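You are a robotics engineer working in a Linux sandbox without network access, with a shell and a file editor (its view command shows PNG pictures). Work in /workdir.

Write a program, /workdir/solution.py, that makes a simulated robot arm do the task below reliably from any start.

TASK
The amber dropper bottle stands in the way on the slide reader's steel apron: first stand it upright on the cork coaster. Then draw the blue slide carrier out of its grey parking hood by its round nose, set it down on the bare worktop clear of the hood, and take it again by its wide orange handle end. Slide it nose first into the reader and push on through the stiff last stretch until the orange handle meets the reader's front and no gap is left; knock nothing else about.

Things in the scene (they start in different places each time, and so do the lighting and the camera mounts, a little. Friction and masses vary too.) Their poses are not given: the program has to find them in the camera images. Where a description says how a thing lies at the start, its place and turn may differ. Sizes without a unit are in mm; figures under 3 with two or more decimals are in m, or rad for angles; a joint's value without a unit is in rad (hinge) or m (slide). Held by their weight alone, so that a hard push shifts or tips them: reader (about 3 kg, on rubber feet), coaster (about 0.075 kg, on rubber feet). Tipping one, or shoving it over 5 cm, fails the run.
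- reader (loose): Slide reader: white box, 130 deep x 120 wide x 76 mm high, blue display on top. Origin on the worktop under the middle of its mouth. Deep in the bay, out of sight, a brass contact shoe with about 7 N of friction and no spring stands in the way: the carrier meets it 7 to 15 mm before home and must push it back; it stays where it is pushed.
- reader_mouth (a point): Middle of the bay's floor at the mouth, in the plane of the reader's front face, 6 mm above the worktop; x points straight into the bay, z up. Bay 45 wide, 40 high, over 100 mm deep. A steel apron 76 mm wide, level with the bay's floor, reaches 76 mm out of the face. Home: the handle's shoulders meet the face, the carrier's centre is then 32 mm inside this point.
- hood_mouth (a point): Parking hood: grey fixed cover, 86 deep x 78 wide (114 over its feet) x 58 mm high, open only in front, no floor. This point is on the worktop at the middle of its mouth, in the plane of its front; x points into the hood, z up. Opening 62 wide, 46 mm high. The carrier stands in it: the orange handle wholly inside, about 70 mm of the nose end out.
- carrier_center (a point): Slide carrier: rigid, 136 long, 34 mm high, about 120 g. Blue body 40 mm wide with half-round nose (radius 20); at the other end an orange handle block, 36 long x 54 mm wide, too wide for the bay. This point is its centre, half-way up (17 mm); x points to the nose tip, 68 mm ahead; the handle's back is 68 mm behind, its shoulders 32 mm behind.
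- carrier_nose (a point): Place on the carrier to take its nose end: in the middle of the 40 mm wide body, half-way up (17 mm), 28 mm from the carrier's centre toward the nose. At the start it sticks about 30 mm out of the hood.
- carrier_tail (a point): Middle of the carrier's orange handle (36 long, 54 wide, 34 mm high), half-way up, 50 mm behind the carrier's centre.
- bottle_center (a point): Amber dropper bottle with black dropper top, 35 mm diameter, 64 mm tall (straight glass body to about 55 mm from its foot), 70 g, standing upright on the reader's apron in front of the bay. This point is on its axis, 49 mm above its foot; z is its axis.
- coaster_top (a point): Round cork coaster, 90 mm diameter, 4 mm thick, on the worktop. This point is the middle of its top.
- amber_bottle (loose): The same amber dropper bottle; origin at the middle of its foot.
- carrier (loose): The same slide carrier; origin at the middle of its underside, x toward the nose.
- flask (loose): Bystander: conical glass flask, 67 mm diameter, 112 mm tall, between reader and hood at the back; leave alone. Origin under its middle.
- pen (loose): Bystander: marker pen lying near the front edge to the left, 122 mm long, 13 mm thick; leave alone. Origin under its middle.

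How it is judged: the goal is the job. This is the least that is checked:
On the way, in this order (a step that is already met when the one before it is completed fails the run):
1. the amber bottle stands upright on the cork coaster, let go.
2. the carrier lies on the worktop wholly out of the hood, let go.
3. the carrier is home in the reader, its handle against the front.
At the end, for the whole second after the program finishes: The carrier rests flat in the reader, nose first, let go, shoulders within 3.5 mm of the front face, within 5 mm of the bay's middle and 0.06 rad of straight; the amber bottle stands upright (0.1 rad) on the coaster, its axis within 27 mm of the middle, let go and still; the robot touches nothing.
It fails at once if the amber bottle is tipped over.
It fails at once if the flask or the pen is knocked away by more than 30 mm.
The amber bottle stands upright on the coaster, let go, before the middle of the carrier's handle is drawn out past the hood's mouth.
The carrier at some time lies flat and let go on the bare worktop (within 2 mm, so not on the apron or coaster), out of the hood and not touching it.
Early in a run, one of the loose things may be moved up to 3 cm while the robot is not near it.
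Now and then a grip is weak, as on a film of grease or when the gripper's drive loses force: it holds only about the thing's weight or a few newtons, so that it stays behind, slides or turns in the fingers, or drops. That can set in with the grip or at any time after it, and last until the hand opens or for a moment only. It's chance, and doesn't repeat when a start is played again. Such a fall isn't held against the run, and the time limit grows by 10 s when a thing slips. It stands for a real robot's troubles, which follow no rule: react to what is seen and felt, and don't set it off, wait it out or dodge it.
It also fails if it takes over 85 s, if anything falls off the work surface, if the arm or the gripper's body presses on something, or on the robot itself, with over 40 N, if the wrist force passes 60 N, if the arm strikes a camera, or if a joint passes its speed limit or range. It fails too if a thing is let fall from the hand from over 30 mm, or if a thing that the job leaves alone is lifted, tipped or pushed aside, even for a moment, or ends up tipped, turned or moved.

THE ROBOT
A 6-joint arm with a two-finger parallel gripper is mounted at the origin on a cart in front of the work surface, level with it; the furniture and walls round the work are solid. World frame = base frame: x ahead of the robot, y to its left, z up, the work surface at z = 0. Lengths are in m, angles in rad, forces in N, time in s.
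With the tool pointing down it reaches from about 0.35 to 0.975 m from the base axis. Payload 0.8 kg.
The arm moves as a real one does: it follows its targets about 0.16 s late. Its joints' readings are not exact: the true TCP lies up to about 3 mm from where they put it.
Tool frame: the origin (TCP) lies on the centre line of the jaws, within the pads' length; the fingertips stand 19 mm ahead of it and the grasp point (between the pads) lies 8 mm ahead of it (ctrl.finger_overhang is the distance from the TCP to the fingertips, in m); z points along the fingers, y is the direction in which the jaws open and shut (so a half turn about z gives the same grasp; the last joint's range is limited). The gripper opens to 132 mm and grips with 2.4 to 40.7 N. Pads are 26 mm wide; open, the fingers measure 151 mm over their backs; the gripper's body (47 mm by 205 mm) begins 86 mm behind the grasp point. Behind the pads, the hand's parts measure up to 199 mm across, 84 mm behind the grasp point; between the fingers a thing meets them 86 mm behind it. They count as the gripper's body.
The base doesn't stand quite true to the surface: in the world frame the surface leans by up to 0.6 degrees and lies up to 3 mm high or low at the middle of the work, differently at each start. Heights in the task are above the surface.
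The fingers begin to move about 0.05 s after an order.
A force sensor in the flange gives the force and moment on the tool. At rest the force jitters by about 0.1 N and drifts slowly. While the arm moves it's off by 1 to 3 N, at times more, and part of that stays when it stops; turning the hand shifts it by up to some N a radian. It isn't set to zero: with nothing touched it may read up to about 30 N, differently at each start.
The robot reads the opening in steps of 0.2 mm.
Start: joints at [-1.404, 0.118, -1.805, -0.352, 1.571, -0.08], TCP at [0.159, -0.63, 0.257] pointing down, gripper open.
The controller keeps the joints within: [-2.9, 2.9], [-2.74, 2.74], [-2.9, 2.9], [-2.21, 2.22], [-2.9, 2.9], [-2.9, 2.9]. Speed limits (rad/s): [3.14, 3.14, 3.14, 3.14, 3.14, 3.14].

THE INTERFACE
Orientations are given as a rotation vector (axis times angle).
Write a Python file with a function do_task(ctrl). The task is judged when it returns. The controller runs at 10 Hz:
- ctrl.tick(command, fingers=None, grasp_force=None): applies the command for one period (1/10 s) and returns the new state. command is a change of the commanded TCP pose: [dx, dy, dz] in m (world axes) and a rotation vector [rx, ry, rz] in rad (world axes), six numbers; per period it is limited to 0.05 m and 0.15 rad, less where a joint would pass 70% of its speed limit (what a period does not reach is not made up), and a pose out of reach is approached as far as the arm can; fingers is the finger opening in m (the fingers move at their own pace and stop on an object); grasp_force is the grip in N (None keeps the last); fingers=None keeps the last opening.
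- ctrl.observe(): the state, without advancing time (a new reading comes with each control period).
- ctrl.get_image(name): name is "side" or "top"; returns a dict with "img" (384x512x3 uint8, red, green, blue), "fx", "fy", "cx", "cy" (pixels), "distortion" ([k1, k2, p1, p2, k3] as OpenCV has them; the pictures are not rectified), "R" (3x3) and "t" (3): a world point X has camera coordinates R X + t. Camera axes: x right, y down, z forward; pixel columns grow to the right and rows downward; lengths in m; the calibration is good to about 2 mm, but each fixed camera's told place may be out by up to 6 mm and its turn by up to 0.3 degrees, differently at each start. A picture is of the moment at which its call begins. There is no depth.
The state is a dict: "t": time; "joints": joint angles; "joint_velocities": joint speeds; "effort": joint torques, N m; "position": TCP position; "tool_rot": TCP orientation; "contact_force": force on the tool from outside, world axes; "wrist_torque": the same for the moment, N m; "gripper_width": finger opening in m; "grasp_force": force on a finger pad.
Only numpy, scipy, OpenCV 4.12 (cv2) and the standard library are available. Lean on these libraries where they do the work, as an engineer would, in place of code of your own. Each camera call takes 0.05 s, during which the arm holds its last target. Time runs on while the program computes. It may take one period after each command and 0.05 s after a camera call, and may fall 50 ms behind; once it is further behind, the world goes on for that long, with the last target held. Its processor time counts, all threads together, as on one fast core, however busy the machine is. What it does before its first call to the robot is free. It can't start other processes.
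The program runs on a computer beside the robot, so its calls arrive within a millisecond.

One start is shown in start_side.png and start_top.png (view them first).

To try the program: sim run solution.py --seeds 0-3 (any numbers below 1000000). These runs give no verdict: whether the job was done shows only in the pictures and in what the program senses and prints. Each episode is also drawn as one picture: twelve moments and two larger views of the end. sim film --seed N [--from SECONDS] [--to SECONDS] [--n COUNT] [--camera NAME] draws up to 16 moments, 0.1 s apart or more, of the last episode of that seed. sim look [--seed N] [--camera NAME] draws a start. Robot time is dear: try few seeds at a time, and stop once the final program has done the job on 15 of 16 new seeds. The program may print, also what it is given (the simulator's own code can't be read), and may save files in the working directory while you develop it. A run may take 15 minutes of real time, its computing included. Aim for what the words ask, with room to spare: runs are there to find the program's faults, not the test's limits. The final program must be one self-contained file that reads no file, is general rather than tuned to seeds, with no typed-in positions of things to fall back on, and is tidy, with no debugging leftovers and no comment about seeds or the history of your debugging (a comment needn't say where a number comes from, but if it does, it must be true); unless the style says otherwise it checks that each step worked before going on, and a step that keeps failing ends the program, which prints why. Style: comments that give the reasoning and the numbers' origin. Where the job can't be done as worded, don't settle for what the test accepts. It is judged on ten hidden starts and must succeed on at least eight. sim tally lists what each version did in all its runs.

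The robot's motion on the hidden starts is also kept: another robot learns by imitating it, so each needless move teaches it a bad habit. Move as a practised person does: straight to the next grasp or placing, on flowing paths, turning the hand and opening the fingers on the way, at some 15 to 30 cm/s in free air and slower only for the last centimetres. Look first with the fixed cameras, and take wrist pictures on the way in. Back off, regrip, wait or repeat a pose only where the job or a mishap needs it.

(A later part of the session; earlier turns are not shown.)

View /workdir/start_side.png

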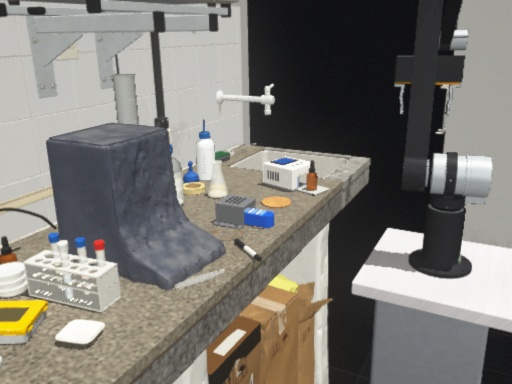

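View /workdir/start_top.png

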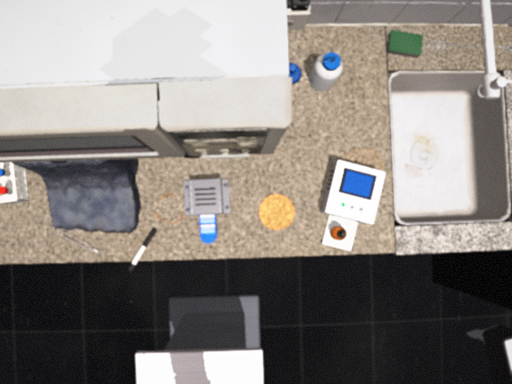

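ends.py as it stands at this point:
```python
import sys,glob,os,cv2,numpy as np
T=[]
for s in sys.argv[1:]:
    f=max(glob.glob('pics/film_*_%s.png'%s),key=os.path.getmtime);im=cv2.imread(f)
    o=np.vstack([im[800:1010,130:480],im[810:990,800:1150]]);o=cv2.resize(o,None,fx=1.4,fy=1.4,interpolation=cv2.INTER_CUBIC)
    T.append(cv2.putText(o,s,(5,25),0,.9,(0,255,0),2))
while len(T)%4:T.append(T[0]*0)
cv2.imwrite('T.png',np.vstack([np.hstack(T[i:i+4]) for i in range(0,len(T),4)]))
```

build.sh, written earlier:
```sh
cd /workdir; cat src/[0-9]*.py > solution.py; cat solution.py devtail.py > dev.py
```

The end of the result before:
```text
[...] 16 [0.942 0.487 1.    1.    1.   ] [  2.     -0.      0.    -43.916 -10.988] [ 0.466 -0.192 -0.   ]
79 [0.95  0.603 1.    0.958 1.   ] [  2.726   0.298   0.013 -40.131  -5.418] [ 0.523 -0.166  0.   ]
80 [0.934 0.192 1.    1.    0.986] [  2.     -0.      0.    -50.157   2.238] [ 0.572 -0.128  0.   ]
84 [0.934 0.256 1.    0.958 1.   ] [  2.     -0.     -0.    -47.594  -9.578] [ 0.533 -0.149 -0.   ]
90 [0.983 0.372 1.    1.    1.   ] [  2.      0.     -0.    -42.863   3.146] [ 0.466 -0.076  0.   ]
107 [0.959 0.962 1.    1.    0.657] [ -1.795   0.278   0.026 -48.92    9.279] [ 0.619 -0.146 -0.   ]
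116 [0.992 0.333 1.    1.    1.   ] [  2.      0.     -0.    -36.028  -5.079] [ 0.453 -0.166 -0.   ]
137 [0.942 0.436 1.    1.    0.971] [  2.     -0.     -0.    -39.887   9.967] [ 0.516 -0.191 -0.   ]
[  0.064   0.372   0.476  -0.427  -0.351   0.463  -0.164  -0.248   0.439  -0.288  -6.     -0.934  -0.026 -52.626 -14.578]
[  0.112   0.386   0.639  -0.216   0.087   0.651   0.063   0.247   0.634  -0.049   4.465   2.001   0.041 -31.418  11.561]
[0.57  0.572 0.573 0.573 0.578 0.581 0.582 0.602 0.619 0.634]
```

```bash
cd /workdir && sh build.sh; python3 -m pyflakes solution.py; awk 'length>120' solution.py; wc -l solution.py; md5sum solution.py; sim run solution.py --seeds 46 | grep -v drawn; python3 ends.py 46
```

```bash
cd /workdir && cat solution.py | head -c 29000
```

```text
1395 solution.py
ded77ff54efe5fde0cb52ca68a9e9c89  solution.py
seed 46: ran (27.1 s)
  peaks (forces smoothed over 0.04 s; joint_speed as a share of its limit): {'wrist_N': 6.51, 'joint_speed': 0.28}
  printed:
    Trying to load the carrier into the reader: the carrier doesn't lie clear on the worktop.
    Trying to load the carrier into the reader: the carrier doesn't lie clear on the worktop.
    Trying to load the carrier into the reader: the carrier doesn't lie clear on the worktop.
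    Trying to load the carrier into the reader: the carrier doesn't lie clear on the worktop.
    Trying to load the carrier into the reader: the carrier doesn't lie clear on the worktop.
    Trying to load the carrier into the reader: the carrier doesn't lie clear on the worktop.
    Stopping: could not load the carrier into the reader in 6 tries.
1 run
```

```text
"""Stand the dropper bottle on the coaster, then take the slide carrier from its hood to the reader.

Things are found by fitting their outlines to the top camera's pictures. That camera's told pose
is out by several mm, more than the 2.5 mm of play in the bay, so the hand is fitted in the same
pictures and the arm is steered in the camera's frame. Heights are found by touch. Loads are
carried as low as the things in the way allow, so that a slip is a short fall that can be put right.

Units are m, rad, N and s.
"""
from copy import copy
from typing import NamedTuple

import cv2
import numpy as np
from scipy.ndimage import gaussian_filter1d, maximum_filter1d
from scipy.spatial import ConvexHull
from scipy.spatial.transform import Rotation

# Sizes from the task's description.
BOTTLE_RADIUS, COASTER_RADIUS, COASTER_HEIGHT = 0.0175, 0.045, 0.004
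READER_HEIGHT, APRON_HEIGHT, HOOD_HEIGHT, FLASK_HEIGHT, PEN_HEIGHT = 0.076, 0.006, 0.058, 0.112, 0.013
CARRIER_HEIGHT, CARRIER_HALF_LENGTH, BODY_WIDTH, HANDLE_WIDTH = 0.034, 0.068, 0.040, 0.054
HOME_DEPTH = 0.032          # the carrier's centre inside the reader's mouth when home
GRASP_AHEAD, TIPS_AHEAD, PALM_BEHIND = 0.008, 0.019, 0.076  # from the TCP, along the fingers
FINGER_THICKNESS = 0.010
START_COMMAND = (0.159, -0.63, 0.257, -1.324)  # the yaw is joint 1 less joint 6
PERIOD = 0.1

# Sizes measured in the cameras' pictures.
BOTTLE_HEIGHT = 0.100       # with its dropper
COVER_FOOT = 0.185, 0.07    # up to this far from the worktop's edge, the dust cover is no higher than this
DISPLAY, DISPLAY_HEIGHT = (0.059, 0.111, 0.035), 0.079  # near edge, far edge, half width
PLATE, PLATE_ABOVE_TCP = (0.021, 0.100), 0.166          # half sizes of the hand's white top plate

# Measured on the arm.
SHOULDER_OFFSET = 0.052     # the TCP lies this far to the left of joint 1's heading
INNER_REACH = 0.33          # joint 3 is 0.07 rad short of its limit at 0.31 m

# The map covers the part of the worktop that the arm can work on, in 2 mm cells (rows are x).
CELL, MAP_ORIGIN, MAP_SHAPE = 0.002, np.array([0.25, -0.60]), (280, 460)


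class Mishap(Exception):
    """A step went wrong in a way that another try may put right."""


class Unfinished(Mishap):
    """A step fell short, but the hand is free and all is in view: the next try can start at once."""


class GiveUp(Exception):
    """The job can't be carried on."""


# ------------------------------------------------------------------ plane geometry
# A pose is (x, y, yaw); a hand pose is (x, y, z, yaw), z being the height of the TCP.

def wrap(angle):
    return (angle + np.pi) % (2 * np.pi) - np.pi


def heading(yaw):
    return np.stack([np.cos(yaw), np.sin(yaw)], -1)


def turned(points, yaw):
    c, s, x, y = np.cos(yaw), np.sin(yaw), points[..., 0], points[..., 1]
    return np.stack([c * x - s * y, s * x + c * y], -1)


def to_world(pose, points):
    return turned(np.asarray(points, float), pose[2]) + pose[:2]


def to_local(pose, points):
    return turned(np.asarray(points, float) - pose[:2], -pose[2])


def ahead(pose, distance, turn=0.0, aside=0.0):
    """The pose (or poses) moved along its own axes, then turned."""
    pose = np.array(pose, float)
    pose[..., :2] += turned(np.array([distance, aside]), pose[..., 2])
    pose[..., 2] += turn
    return pose


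def at_height(pose, z):
    return np.array([pose[0], pose[1], z, pose[-1]])


def flat(hand):
    return np.asarray(hand)[..., [0, 1, 3]]


def box(x0, x1, half_width):
    return np.array([[x0, -half_width], [x1, -half_width], [x1, half_width], [x0, half_width]])


def disc(radius, count=24):
    return radius * heading(np.linspace(0, 2 * np.pi, count, endpoint=False))


def prism(outline, z0, z1):
    return np.vstack([np.c_[outline, np.full(len(outline), z)] for z in (z0, z1)])


# ------------------------------------------------------------------ outlines seen from above
# An outline is a table of edge points: x, y, outward normal, the wall's bottom and top height,
# the colour channel in which the edge shows, and the step to expect from outside to inside
# (the steps are a fraction of those measured in pictures, so that dim light still passes).
COOL, RED, WHITE, BLUE = range(4)
EDGE_SPACING = 0.004


def edge_line(a, b, z, channel, step):
    """Edge from a to b, with the inside on its left."""
    a, b = np.array(a, float), np.array(b, float)
    length = np.linalg.norm(b - a)
    count = int(length / EDGE_SPACING)
    # The last 3 mm are left out: the blur rounds the corners.
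    points = a + np.linspace(0.003, length - 0.003, count)[:, None] * (b - a) / length
    normal = turned((b - a) / length, -np.pi / 2)
    return np.c_[points, np.tile([*normal, *z, channel, step], (count, 1))]


def edge_chain(corners, *style):
    return np.vstack([edge_line(a, b, *style) for a, b in zip(corners, corners[1:])])


def edge_box(x0, x1, half_width, *style):
    corners = box(x0, x1, half_width)
    return edge_chain([*corners, corners[0]], *style)


def edge_arc(x, radius, half_angle, z, channel, step):
    count = int(2 * half_angle * radius / EDGE_SPACING)
    normals = heading(((np.arange(count) + 0.5) / count * 2 - 1) * half_angle)
    return np.c_[radius * normals + [x, 0], normals, np.tile([*z, channel, step], (count, 1))]


def both_sides(edges):
    return np.vstack([edges, edges * [1, -1, 1, -1, 1, 1, 1, 1]])


BLUE_WALL = (0, CARRIER_HEIGHT), BLUE, 0.10
ORANGE_TOP = (CARRIER_HEIGHT, CARRIER_HEIGHT), BLUE, -0.12  # the handle's walls look dark from above
NOSE_EDGES = np.vstack([edge_arc(0.048, 0.020, np.pi / 2, *BLUE_WALL),
                        both_sides(edge_line((0.004, -0.020), (0.051, -0.020), *BLUE_WALL))])
CARRIER_EDGES = np.vstack([
    NOSE_EDGES, both_sides(edge_line((-0.030, -0.020), (0.007, -0.020), *BLUE_WALL)),
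    edge_chain([(-0.032, 0.027), (-0.068, 0.027), (-0.068, -0.027), (-0.032, -0.027)], *ORANGE_TOP)])
HOOD_EDGES = np.vstack([
    both_sides(edge_chain([(0, -0.036), (0, -0.057), (0.086, -0.057)], (0, 0.003), COOL, 0.03)),
    both_sides(edge_line((0, -0.023), (0, -0.040), (0, HOOD_HEIGHT), COOL, 0.03)),
    edge_line((0.086, -0.036), (0.086, 0.036), (0, HOOD_HEIGHT), COOL, 0.03)])
READER_EDGES = np.vstack([
    edge_box(*DISPLAY, (DISPLAY_HEIGHT, DISPLAY_HEIGHT), COOL, 0.15),
    both_sides(edge_line((0, -0.042), (0, -0.060), (0.005, READER_HEIGHT), COOL, 0.025)),
    edge_chain([(-0.008, 0.038), (-0.076, 0.038), (-0.076, -0.038), (-0.008, -0.038)],
               (APRON_HEIGHT, APRON_HEIGHT), COOL, 0.025)])
COASTER_EDGES = edge_arc(0, COASTER_RADIUS, np.pi, (0, COASTER_HEIGHT), COOL, -0.06)
# The bright apron's blur takes about 2 mm off the dark bottle.
BOTTLE_EDGES = edge_arc(0, BOTTLE_RADIUS - 0.002, np.pi, (0.005, 0.058), RED, 0.06)
# The two wings of the white plate on top of the hand; the wrist hides its middle.
PLATE_EDGES = both_sides(edge_chain(
    [(PLATE[0], 0.045), PLATE, (-PLATE[0], PLATE[1]), (-PLATE[0], 0.045)], (0, 0), WHITE, 0.15))


class Picture:
    """One camera picture, with its calibration and the channels that the fits use."""

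    def __init__(self, shot):
        self.K = np.array([[shot["fx"], 0, shot["cx"]], [0, shot["fy"], shot["cy"]], [0, 0, 1]])
        self.distortion = np.array(shot["distortion"], float)
        self.R, self.t = np.array(shot["R"], float), np.array(shot["t"], float)
        self.eye = -self.R.T @ self.t
        r, g, b = cv2.split(shot["img"].astype(np.float32))
        # Colour ratios cancel the worktop's speckle, shadows and the lamps' strength;
        # the 20 keeps them quiet in the dark. The plain difference suits strong colours better:
        # a shadow beside an edge doesn't shift it.
        self.channels = cv2.merge([(b - r) / (b + r + 20), (r - g) / (r + g + 20),
                                   np.minimum(np.minimum(r, g), b) / 255, (b - r) / 255])
        self.hidden = np.zeros(r.shape, np.uint8)

    def project(self, points):
        pixels, _ = cv2.projectPoints(np.reshape(points, (-1, 3)), cv2.Rodrigues(self.R)[0], self.t,
                                      self.K, self.distortion)
        return pixels.reshape(*np.shape(points)[:-1], 2)

    def silhouette(self, corners, shift=(0, 0)):
        """The pixels covered by a convex solid."""
        hull = cv2.convexHull((self.project(corners) + shift).round().astype(np.int32))
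        return cv2.fillConvexPoly(np.zeros_like(self.hidden), hull, 1)

    def hide(self, corners):
        """Mark what lies behind a convex solid as not to be trusted."""
        self.hidden = self.hidden | self.silhouette(corners)

    def resample(self, origin, row_step, column_step, shape):
        """Channels and hidden mask on a plane grid: origin + row * row_step + column * column_step."""
        grid_to_ray = np.c_[self.R @ column_step, self.R @ row_step, self.R @ origin + self.t]
        maps = cv2.initUndistortRectifyMap(self.K, self.distortion, np.linalg.inv(grid_to_ray),
                                           np.eye(3), shape[::-1], cv2.CV_32FC1)
        return (cv2.remap(self.channels, *maps, cv2.INTER_LINEAR),
                cv2.remap(self.hidden, *maps, cv2.INTER_NEAREST, borderValue=1) > 0)

    def plan(self):
        """The picture as a plan of the worktop, on the cells of the map."""
        return self.resample([*MAP_ORIGIN, 0], [CELL, 0, 0], [0, CELL, 0], MAP_SHAPE)

    def search(self, edges, guesses, z=0.0):
        """The guess whose outline lies on the most colour steps; of equals, the earliest."""
        channels, hidden = self.plan()
        channels[hidden] = np.nan
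        edges = edges[::3]
        yaws = guesses[:, None, 2]
        points = turned(edges[:, :2], yaws) + guesses[:, None, :2]
        # Where the plan shows each point, given that it stands above the worktop.
        stretch = self.eye[2] / (self.eye[2] - z - edges[:, 4:6].mean(1))
        cells = (self.eye[:2] + (points - self.eye[:2]) * stretch[:, None] - MAP_ORIGIN) / CELL
        outward = turned(edges[:, 2:4], yaws) * 0.004 / CELL
        inside, outside = (cv2.remap(channels, (cells + side * outward)[..., ::-1].astype(np.float32), None,
                                     cv2.INTER_NEAREST)[:, np.arange(len(edges)), edges[:, 6].astype(int)]
                           for side in (-1, 1))
        votes = np.nan_to_num(np.tanh((inside - outside) / edges[:, 7] / 2), nan=0.3).sum(1)
        return guesses[np.argmax(votes - np.linspace(0, 0.5, len(votes)))]

    def fit(self, edges, guess, z=0.0, reaches=(0.009, 0.005, 0.004)):
        """Move an outline, standing at height z, on to the nearest colour edges."""
        pose = np.array(guess, float)
        rows, channel, step = np.arange(len(edges)), edges[:, 6].astype(int), edges[:, 7]
        # Blur and glare swell or shrink a part all round, so each colour has its swell as an unknown.
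        colours = step[:, None] == np.unique(step)
        # The damping leaves alone whatever the visible edges don't determine.
        damping = np.diag([0.3, 0.3, 3e-4, *[1.0] * colours.shape[1]])
        change = np.zeros(len(damping))
        for reach in reaches:
            points, normals = to_world(pose, edges[:, :2]), turned(edges[:, 2:4], pose[2])
            # A wall that faces the camera ends the silhouette at its foot, any other at its top.
            facing = np.sum(normals * (self.eye[:2] - points), 1) > 0
            height = z + np.where(facing, edges[:, 4], edges[:, 5])
            pixel, next_mm = self.project(np.stack([np.c_[points + d * normals, height] for d in (0, 0.001)]))
            mm = np.arange(-round(reach * 1000) - 2, round(reach * 1000) + 3)
            across = (pixel[:, None] + mm[:, None] * (next_mm - pixel)[:, None]).astype(np.float32)
            profile = cv2.remap(self.channels, across, None, cv2.INTER_CUBIC)[rows, :, channel]
            covered = cv2.remap(self.hidden, across, None, cv2.INTER_NEAREST, borderValue=1)
            seen = ~covered[:, np.abs(mm) <= 3].any(1)
            # The edge is the middle of the steepest step, taken over 4 mm (the blur's width).
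            drop = (profile[:, :-4] - profile[:, 4:]) / step[:, None] * (covered[:, 2:-2] == 0)
            peak, where = drop.max(1), mm[2:-2]
            crest = np.maximum(drop - 0.6 * peak[:, None], 0) * (np.abs(where - where[drop.argmax(1), None]) <= 3)
            miss = 0.001 * (crest @ where) / (crest.sum(1) + 1e-9)
            found = seen & (peak > 1)
            # Reweighted least squares, so that edges of other things have no say.
            lever = turned(points - pose[:2], np.pi / 2)
            slopes = np.c_[normals, np.sum(lever * normals, 1), colours]
            change[:3] = 0
            for _ in range(4):
                weight = found / (1 + ((miss - slopes @ change) / (reach / 4)) ** 2)
                change = np.linalg.solve(slopes.T @ (weight[:, None] * slopes) + damping, slopes.T @ (weight * miss))
            pose += change[:3]
        agree = found & (np.abs(miss - slopes @ change) < 0.0015) & (np.abs(miss) < 0.0035)
        return Fit(pose, agree.sum() / max(seen.sum(), 1), seen.mean())

    def find(self, edges, guesses, z=0.0):
        return self.fit(edges, self.search(edges, guesses, z), z)


class Fit(NamedTuple):
    pose: np.ndarray
    support: float  # share of the visible outline that lies on an edge
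    seen: float     # share of the outline that the arm doesn't hide

    @property
    def sound(self):
        # The shelf can hide over half of a thing, so a third of the outline has to do.
        return self.support > 0.33 and self.support * self.seen > 0.2


def around(pose, reach, turn=0.0, step=0.004):
    """Poses on a grid about the given one, nearest first."""
    shifts = step * np.arange(-round(reach / step), round(reach / step) + 1)
    turns = 0.07 * np.arange(-round(turn / 0.07), round(turn / 0.07) + 1)
    grid = np.stack(np.meshgrid(shifts, shifts, turns), -1).reshape(-1, 3)
    grid = grid[np.hypot(grid[:, 0], grid[:, 1]) <= reach + step / 2]
    return pose + grid[np.argsort(np.linalg.norm(grid * [1, 1, 0.07], axis=1))]


# ------------------------------------------------------------------ what is where

NOSE_SHAPE = 0.020 * heading(np.linspace(-np.pi / 2, np.pi / 2, 7)) + [0.048, 0]
BLUE_SHAPE = np.vstack([NOSE_SHAPE, [[-0.032, 0.020], [-0.032, -0.020]]])
CARRIER_SHAPE = np.vstack([NOSE_SHAPE, box(-0.068, -0.032, 0.027)])
SOLIDS = {  # plan and height of each thing's parts, in its own frame
    "reader": [(box(-0.076, 0, 0.038), APRON_HEIGHT), (box(0, 0.130, 0.060), READER_HEIGHT)],
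    "hood": [(box(0, 0.086, 0.057), 0.004), (box(0, 0.086, 0.039), HOOD_HEIGHT)],
    "coaster": [(disc(COASTER_RADIUS), COASTER_HEIGHT)],
    "carrier": [(CARRIER_SHAPE, CARRIER_HEIGHT)],
    "bottle": [(disc(BOTTLE_RADIUS), 0.070), (disc(0.010), BOTTLE_HEIGHT + APRON_HEIGHT)],
}


def round_kernel(radius):
    size = 2 * round(radius / CELL) + 1
    return cv2.getStructuringElement(cv2.MORPH_ELLIPSE, (size, size))


def on_map(grid, points):
    cells = np.rint((points - MAP_ORIGIN) / CELL).astype(int)
    return grid[cells[..., 0].clip(0, MAP_SHAPE[0] - 1), cells[..., 1].clip(0, MAP_SHAPE[1] - 1)]


def cell_centre(index):
    return MAP_ORIGIN + CELL * np.array(np.unravel_index(index, MAP_SHAPE)).T


def fill(grid, outline, value):
    cells = np.rint((outline - MAP_ORIGIN) / CELL).astype(np.int32)
    cv2.fillConvexPoly(grid, cv2.convexHull(np.ascontiguousarray(cells[:, ::-1])), value)


class Scene:
    """The poses of the things, the worktop's front edge and a map of whatever else stands about."""

    def __init__(self, picture):
        channels, _ = picture.plan()
        white = cv2.blur(channels[..., WHITE], (3, 3))
        # The floor is all but black; the worktop begins at the first lit cell of each column.
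        first_lit = np.argmax(white > 0.22, axis=0)
        row = int(np.median(first_lit))
        self.edge = MAP_ORIGIN[0] + CELL * row
        # The first 5 cm are mostly bare, which gives the worktop's colour in this light.
        smooth = cv2.blur(channels, (5, 5))
        self.worktop = np.median(smooth[row + 5:row + 25], axis=(0, 1))
        strip = smooth[row + 5:row + 80]
        bare = np.abs(strip[..., COOL] - self.worktop[COOL]) < 0.015
        self.worktop[WHITE] = np.percentile(strip[bare, WHITE], 85)  # where no shadow falls
        self.clutter = np.zeros(MAP_SHAPE, np.uint8)
        self.clutter_range = self.clutter_heights = None
        self.poses = {}
        self.keep("coaster", self.best(picture.find(COASTER_EDGES, around(spot, COASTER_RADIUS))
                                       for spot in self.spots(picture, COOL, -1, COASTER_RADIUS)))
        self.keep("bottle", self.find_bottle(picture))
        # The bottle stands about the middle of the apron, and the mouth faces the arm's side.
        aprons = around(np.array([*self["bottle"][:2], 0]), 0.025, 0.8, 0.005)
        self.keep("reader", picture.find(READER_EDGES, ahead(aprons, 0.040)))
        self.keep("carrier", self.find_carrier(picture, NOSE_EDGES))
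        # With about 70 mm of the carrier out, the hood's mouth is near the carrier's centre.
        mouth = ahead(self["carrier"], 0.002, np.pi)
        mouth[2] = wrap(mouth[2])
        hood = picture.find(HOOD_EDGES, np.array([ahead(mouth, d) for d in np.arange(-0.032, 0.02, 0.004)]))
        # Where the shelf hides most of the hood, the carrier is the better guide.
        self.poses["hood"] = hood.pose if hood.support > 0.55 else mouth
        self.note_clutter(picture)

    def __getitem__(self, name):
        return self.poses[name]

    def keep(self, name, fit):
        if not fit.sound:
            raise Mishap(f"can't see the {name}")
        self.poses[name] = fit.pose

    @staticmethod
    def best(fits):
        return max(fits, key=lambda fit: fit.support * fit.seen)

    def spots(self, picture, channel, sign, radius):
        """The two places where a patch of this size stands out most: glare defeats fixed thresholds."""
        channels, hidden = picture.plan()
        signal = np.maximum(sign * (channels[..., channel] - self.worktop[channel]), 0) * ~hidden
        inner, outer = (cv2.blur(signal, (int(k * radius / CELL) | 1,) * 2) for k in (1.6, 3))
        contrast = inner - outer
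        for _ in range(2):
            place = cell_centre(contrast.argmax())
            yield np.array([*place, 0.0])
            fill(contrast, place + disc(2 * radius), -1)

    def find_bottle(self, picture):
        return self.best(picture.find(BOTTLE_EDGES, around(spot, 0.016))
                         for spot in self.spots(picture, RED, 1, BOTTLE_RADIUS))

    def find_carrier(self, picture, edges):
        """The nose is the bluest patch, but for the reader's display; it may point any way."""
        picture = self.with_hidden(picture, ["reader"], tall_parts_only=True)
        # The plain blue top of the nose is centred 52 mm ahead of the carrier's centre.
        return self.best(picture.find(edges, ahead(around(spot, 0.012, np.pi), -0.052))
                         for spot in self.spots(picture, COOL, 1, 0.016))

    def follow(self, picture, name):
        """Look for a thing near where it was: it may have been moved by 3 cm."""
        edges, turn = {"reader": (READER_EDGES, 0.21), "carrier": (CARRIER_EDGES, 0.21),
                       "coaster": (COASTER_EDGES, 0), "bottle": (BOTTLE_EDGES, 0)}[name]
        if name == "carrier":
            picture = self.with_hidden(picture, ["hood", "reader"], tall_parts_only=True)
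        elif name == "reader":
            picture = self.with_hidden(picture, ["carrier"])
        fit = picture.fit(edges, self[name])
        if fit.support < 0.8:
            # Only a clearly better match elsewhere counts as a move.
            moved = picture.find(edges, around(self[name], 0.036, turn))
            # Parts of the coaster's rim matched up to 0.3 of the bottle's outline.
            least = max(fit.support * fit.seen + 0.15, 0.55 if name == "bottle" else 0)
            if moved.support * moved.seen > least and moved.support > 0.45:
                fit = moved
        # A partial view is worse than the earlier full one, unless the thing has really moved.
        news = fit.seen > 0.85 or np.linalg.norm((fit.pose - self[name]) * [1, 1, 0.07]) > 0.003
        if news and fit.sound and fit.seen > (0.6 if name == "bottle" else 0.3):
            self.poses[name] = fit.pose

    def with_hidden(self, picture, names, tall_parts_only=False):
        """A copy of the picture in which the named things count as hidden too."""
        picture = copy(picture)
        for name in names:
            for outline, height in SOLIDS[name]:
                if not tall_parts_only:
                    picture.hide(prism(to_world(self[name], outline), 0, height))
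                elif height > CARRIER_HEIGHT:
                    picture.hide(prism(to_world(self[name], outline), CARRIER_HEIGHT, height))
        return picture

    def note_clutter(self, picture):
        """Whatever is neither bare worktop nor a known thing (flask, pen, lab gear) is an obstacle."""
        channels, behind_arm = picture.plan()
        _, known = self.with_hidden(picture, SOLIDS).plan()
        # The worktop is beige, in shadow too; the bystanders are white, grey, black or blue.
        odd = cv2.blur(channels[..., COOL], (3, 3)) > self.worktop[COOL] + max(0.022, -0.3 * self.worktop[COOL])
        odd |= cv2.blur(channels[..., WHITE], (5, 5)) > self.worktop[WHITE] * 1.2
        odd &= cv2.dilate(known.astype(np.uint8), round_kernel(0.008)) == 0
        odd[:round((self.edge + 0.008 - MAP_ORIGIN[0]) / CELL)] = False
        # Speckle is dropped, but not the thin parts of a patch that is 10 mm wide somewhere.
        thin, wide = (cv2.morphologyEx(odd.astype(np.uint8), cv2.MORPH_OPEN, round_kernel(r)) for r in (0.002, 0.004))
        _, patches = cv2.connectedComponents(cv2.dilate(thin, round_kernel(0.002)))
        odd = thin * np.isin(patches, patches[wide > 0])
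        fresh = cv2.dilate(behind_arm.astype(np.uint8), round_kernel(0.012)) == 0
        if self.clutter_range is None:
            # Things are moved by 3 cm at most; what turns up further off is the arm's deep shadow.
            self.clutter_range = cv2.dilate(odd | ~fresh, round_kernel(0.032))
        self.clutter[fresh] = (odd & self.clutter_range)[fresh]
        # Clutter as thin as the pen is taken to be as low; anything broader as tall as the flask.
        # The flask's glass rim hardly shows, so the broad patches are widened by 6 mm.
        solid = cv2.morphologyEx(self.clutter, cv2.MORPH_CLOSE, round_kernel(0.004))
        broad = cv2.dilate(cv2.erode(solid, round_kernel(0.014)), round_kernel(0.020))
        self.clutter_heights = np.maximum(self.clutter * round(PEN_HEIGHT * 1000), broad * round(FLASK_HEIGHT * 1000))
        # What is over 10 cm square and reaches so far forward is not the flask but the cover's foot.
        foot = cv2.dilate(cv2.erode(broad, np.ones((51, 51), np.uint8)), np.ones((71, 71), np.uint8)) & broad
        foot[round((self.edge + COVER_FOOT[0] - MAP_ORIGIN[0]) / CELL):] = 0
        self.clutter_heights[foot > 0] = round(COVER_FOOT[1] * 1000)

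    def heights(self, margin, without=()):
        """Height of everything over the worktop, each thing widened by the margin."""
        parts = sorted(((height, to_world(self[name], outline)) for name in SOLIDS if name not in without
                        for outline, height in SOLIDS[name]), key=lambda part: part[0])
        grid = np.zeros(MAP_SHAPE, np.uint8)  # whole mm
        for height, outline in parts:
            fill(grid, outline, round(height * 1000))
        return cv2.dilate(np.maximum(grid, self.clutter_heights), round_kernel(margin)) * np.float32(0.001)


class SideView:
    """What the side camera tells of heights, to which the top camera is blind."""

    def __init__(self, picture, carrier):
        # This camera's told pose is out too: the parked carrier's blue wall shows by how many pixels.
        shape = to_world(carrier, np.vstack([NOSE_SHAPE, [[0.005, 0.020], [0.005, -0.020]]]))
        whole = picture.silhouette(prism(shape, 0, CARRIER_HEIGHT))
        wall = whole & ~picture.silhouette(prism(shape, CARRIER_HEIGHT, CARRIER_HEIGHT))
        rim = cv2.dilate(whole, np.ones((5, 5), np.uint8))
        x, y, w, h = cv2.boundingRect(rim)
        template = (wall.astype(np.float32) - (rim - whole))[y:y + h, x:x + w]
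        blue = self.blue(picture)[y - 9:y + h + 9, x - 9:x + w + 9].astype(np.float32)
        _, match, _, where = cv2.minMaxLoc(cv2.matchTemplate(blue, template, cv2.TM_CCORR))
        self.shift = np.array(where) - 9
        # A carrier in full view matched over 0.84 of its wall; behind the dust cover, 0.71 or less.
        self.aligned = match > 0.78 * wall.sum()

    @staticmethod
    def blue(picture):
        """The carrier's walls measured over 0.5 in COOL; the opening drops lines one pixel thin."""
        mask = (picture.channels[..., COOL] > 0.3).astype(np.uint8)
        return cv2.dilate(cv2.erode(mask, np.ones((2, 2), np.uint8)), np.ones((2, 2), np.uint8), anchor=(0, 0))

    def blue_below(self, picture, carrier, lift, reader):
        """Pixels of blue over 7 mm below a carrier held level at this height: they mean that it sags."""
        shape = to_world(carrier, BLUE_SHAPE)
        held, below, display = (picture.silhouette(solid, self.shift) for solid in (
            prism(shape, lift - 0.004, lift + CARRIER_HEIGHT), prism(shape, max(lift - 0.05, -0.003), lift),
            prism(to_world(reader, box(0.05, 0.12, 0.045)), READER_HEIGHT - 0.004, DISPLAY_HEIGHT + 0.004)))
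        held = cv2.dilate(held, np.ones((3, 3), np.uint8))  # a pixel is about 3 mm
        return int((self.blue(picture) & below & ~held & ~display).sum())

    @staticmethod
    def amber_top(picture, place):
        """Height of the top of the amber glass about a place, or None if there is none."""
        sight = place[:2] - picture.eye[:2]
        across = np.array([*turned(sight / np.linalg.norm(sight), np.pi / 2), 0])
        heights = np.arange(0.020, 0.105, 0.001)
        channels, _ = picture.resample([*place[:2], heights[0]] - 0.028 * across, [0, 0, 0.001],
                                       0.001 * across, (len(heights), 57))
        # In this camera amber measured 0.24 to 0.32 in RED, and lit cork under 0.18.
        rows = np.flatnonzero((channels[..., RED] > 0.19).sum(1) >= 4)
        return heights[rows[-1]] if len(rows) > 8 else None


# ------------------------------------------------------------------ routes

# Heights of the TCP over the foot of what it holds. The bottle is held low, on its straight glass,
# so that it stays upright between the pads even if it slides; the carrier high enough for the
# hand's body to clear the dropper and the flask.
BOTTLE_HOLD, CARRIER_HOLD = 0.033 + GRASP_AHEAD, 0.023 + GRASP_AHEAD
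# Places along the carrier. The handle is held 5 mm behind its middle: the pads then end 10 mm
# short of the shoulders, and so of the reader's front.
NOSE, HANDLE = 0.028, -0.055
FAR_NOSE = 0.042  # the pads are still centred on the straight sides, which end at 48 mm
OPEN_BOTTLE, OPEN_CARRIER = 0.070, 0.072
MARGIN, HEADROOM = 0.010, 0.014  # kept beside and above things in passing
DRAW_CLEAR = 0.014               # handle's back to the hood: more than MARGIN, so no lift is forced
STANDOFF, CLOSE_STANDOFF = 0.015, 0.007  # nose to the reader's front when the slide home begins
INSERTION = STANDOFF + CARRIER_HALF_LENGTH + HOME_DEPTH
TURN_LENGTH = 0.2                # a radian of turn counts as this much travel
ROUTE_POINTS = 56                # under 10 mm apart on the longest routes
YAW_LIMIT = 2.86                 # joint 6 ends at 2.9


# The points that stand for hand and carrier are so close that a corner of the hood or the reader,
# widened by MARGIN, can poke between two of them by 3 mm at most. The body meets only round things.

def hand_points(opening, x=0.0):
    """Points on the undersides of the fingers and of the hand's body, heights from the TCP."""
    finger = (-0.013, 0), (0.013, 0), (-0.013, FINGER_THICKNESS), (0, FINGER_THICKNESS), (0.013, FINGER_THICKNESS)
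    fingers = [(x + dx, side * (opening / 2 + dy), -TIPS_AHEAD) for dx, dy in finger for side in (-1, 1)]
    palm = [(x + dx, y, PALM_BEHIND) for dx in (-0.0235, 0.0235) for y in np.linspace(-0.1025, 0.1025, 8)]
    return np.array(fingers + palm + [(x, y, PALM_BEHIND) for y in (-0.1025, 0.1025)])


CARRIER_POINTS = np.array([(x, side * y, -CARRIER_HOLD) for side in (-1, 1) for x, y in (
    (-0.068, 0.007), (-0.068, 0.017), *((x, 0.027) for x in (-0.068, -0.056, -0.044, -0.032)),
    *((x, 0.020) for x in np.linspace(-0.019, 0.048, 6)), (0.060, 0.016), (0.067, 0.006))])


class Load(NamedTuple):
    """The hand with what it holds, in the held thing's frame."""
    points: np.ndarray
    can_fall: bool = False
    grip: float = 0.0   # the TCP's x in that frame
    turn: float
```

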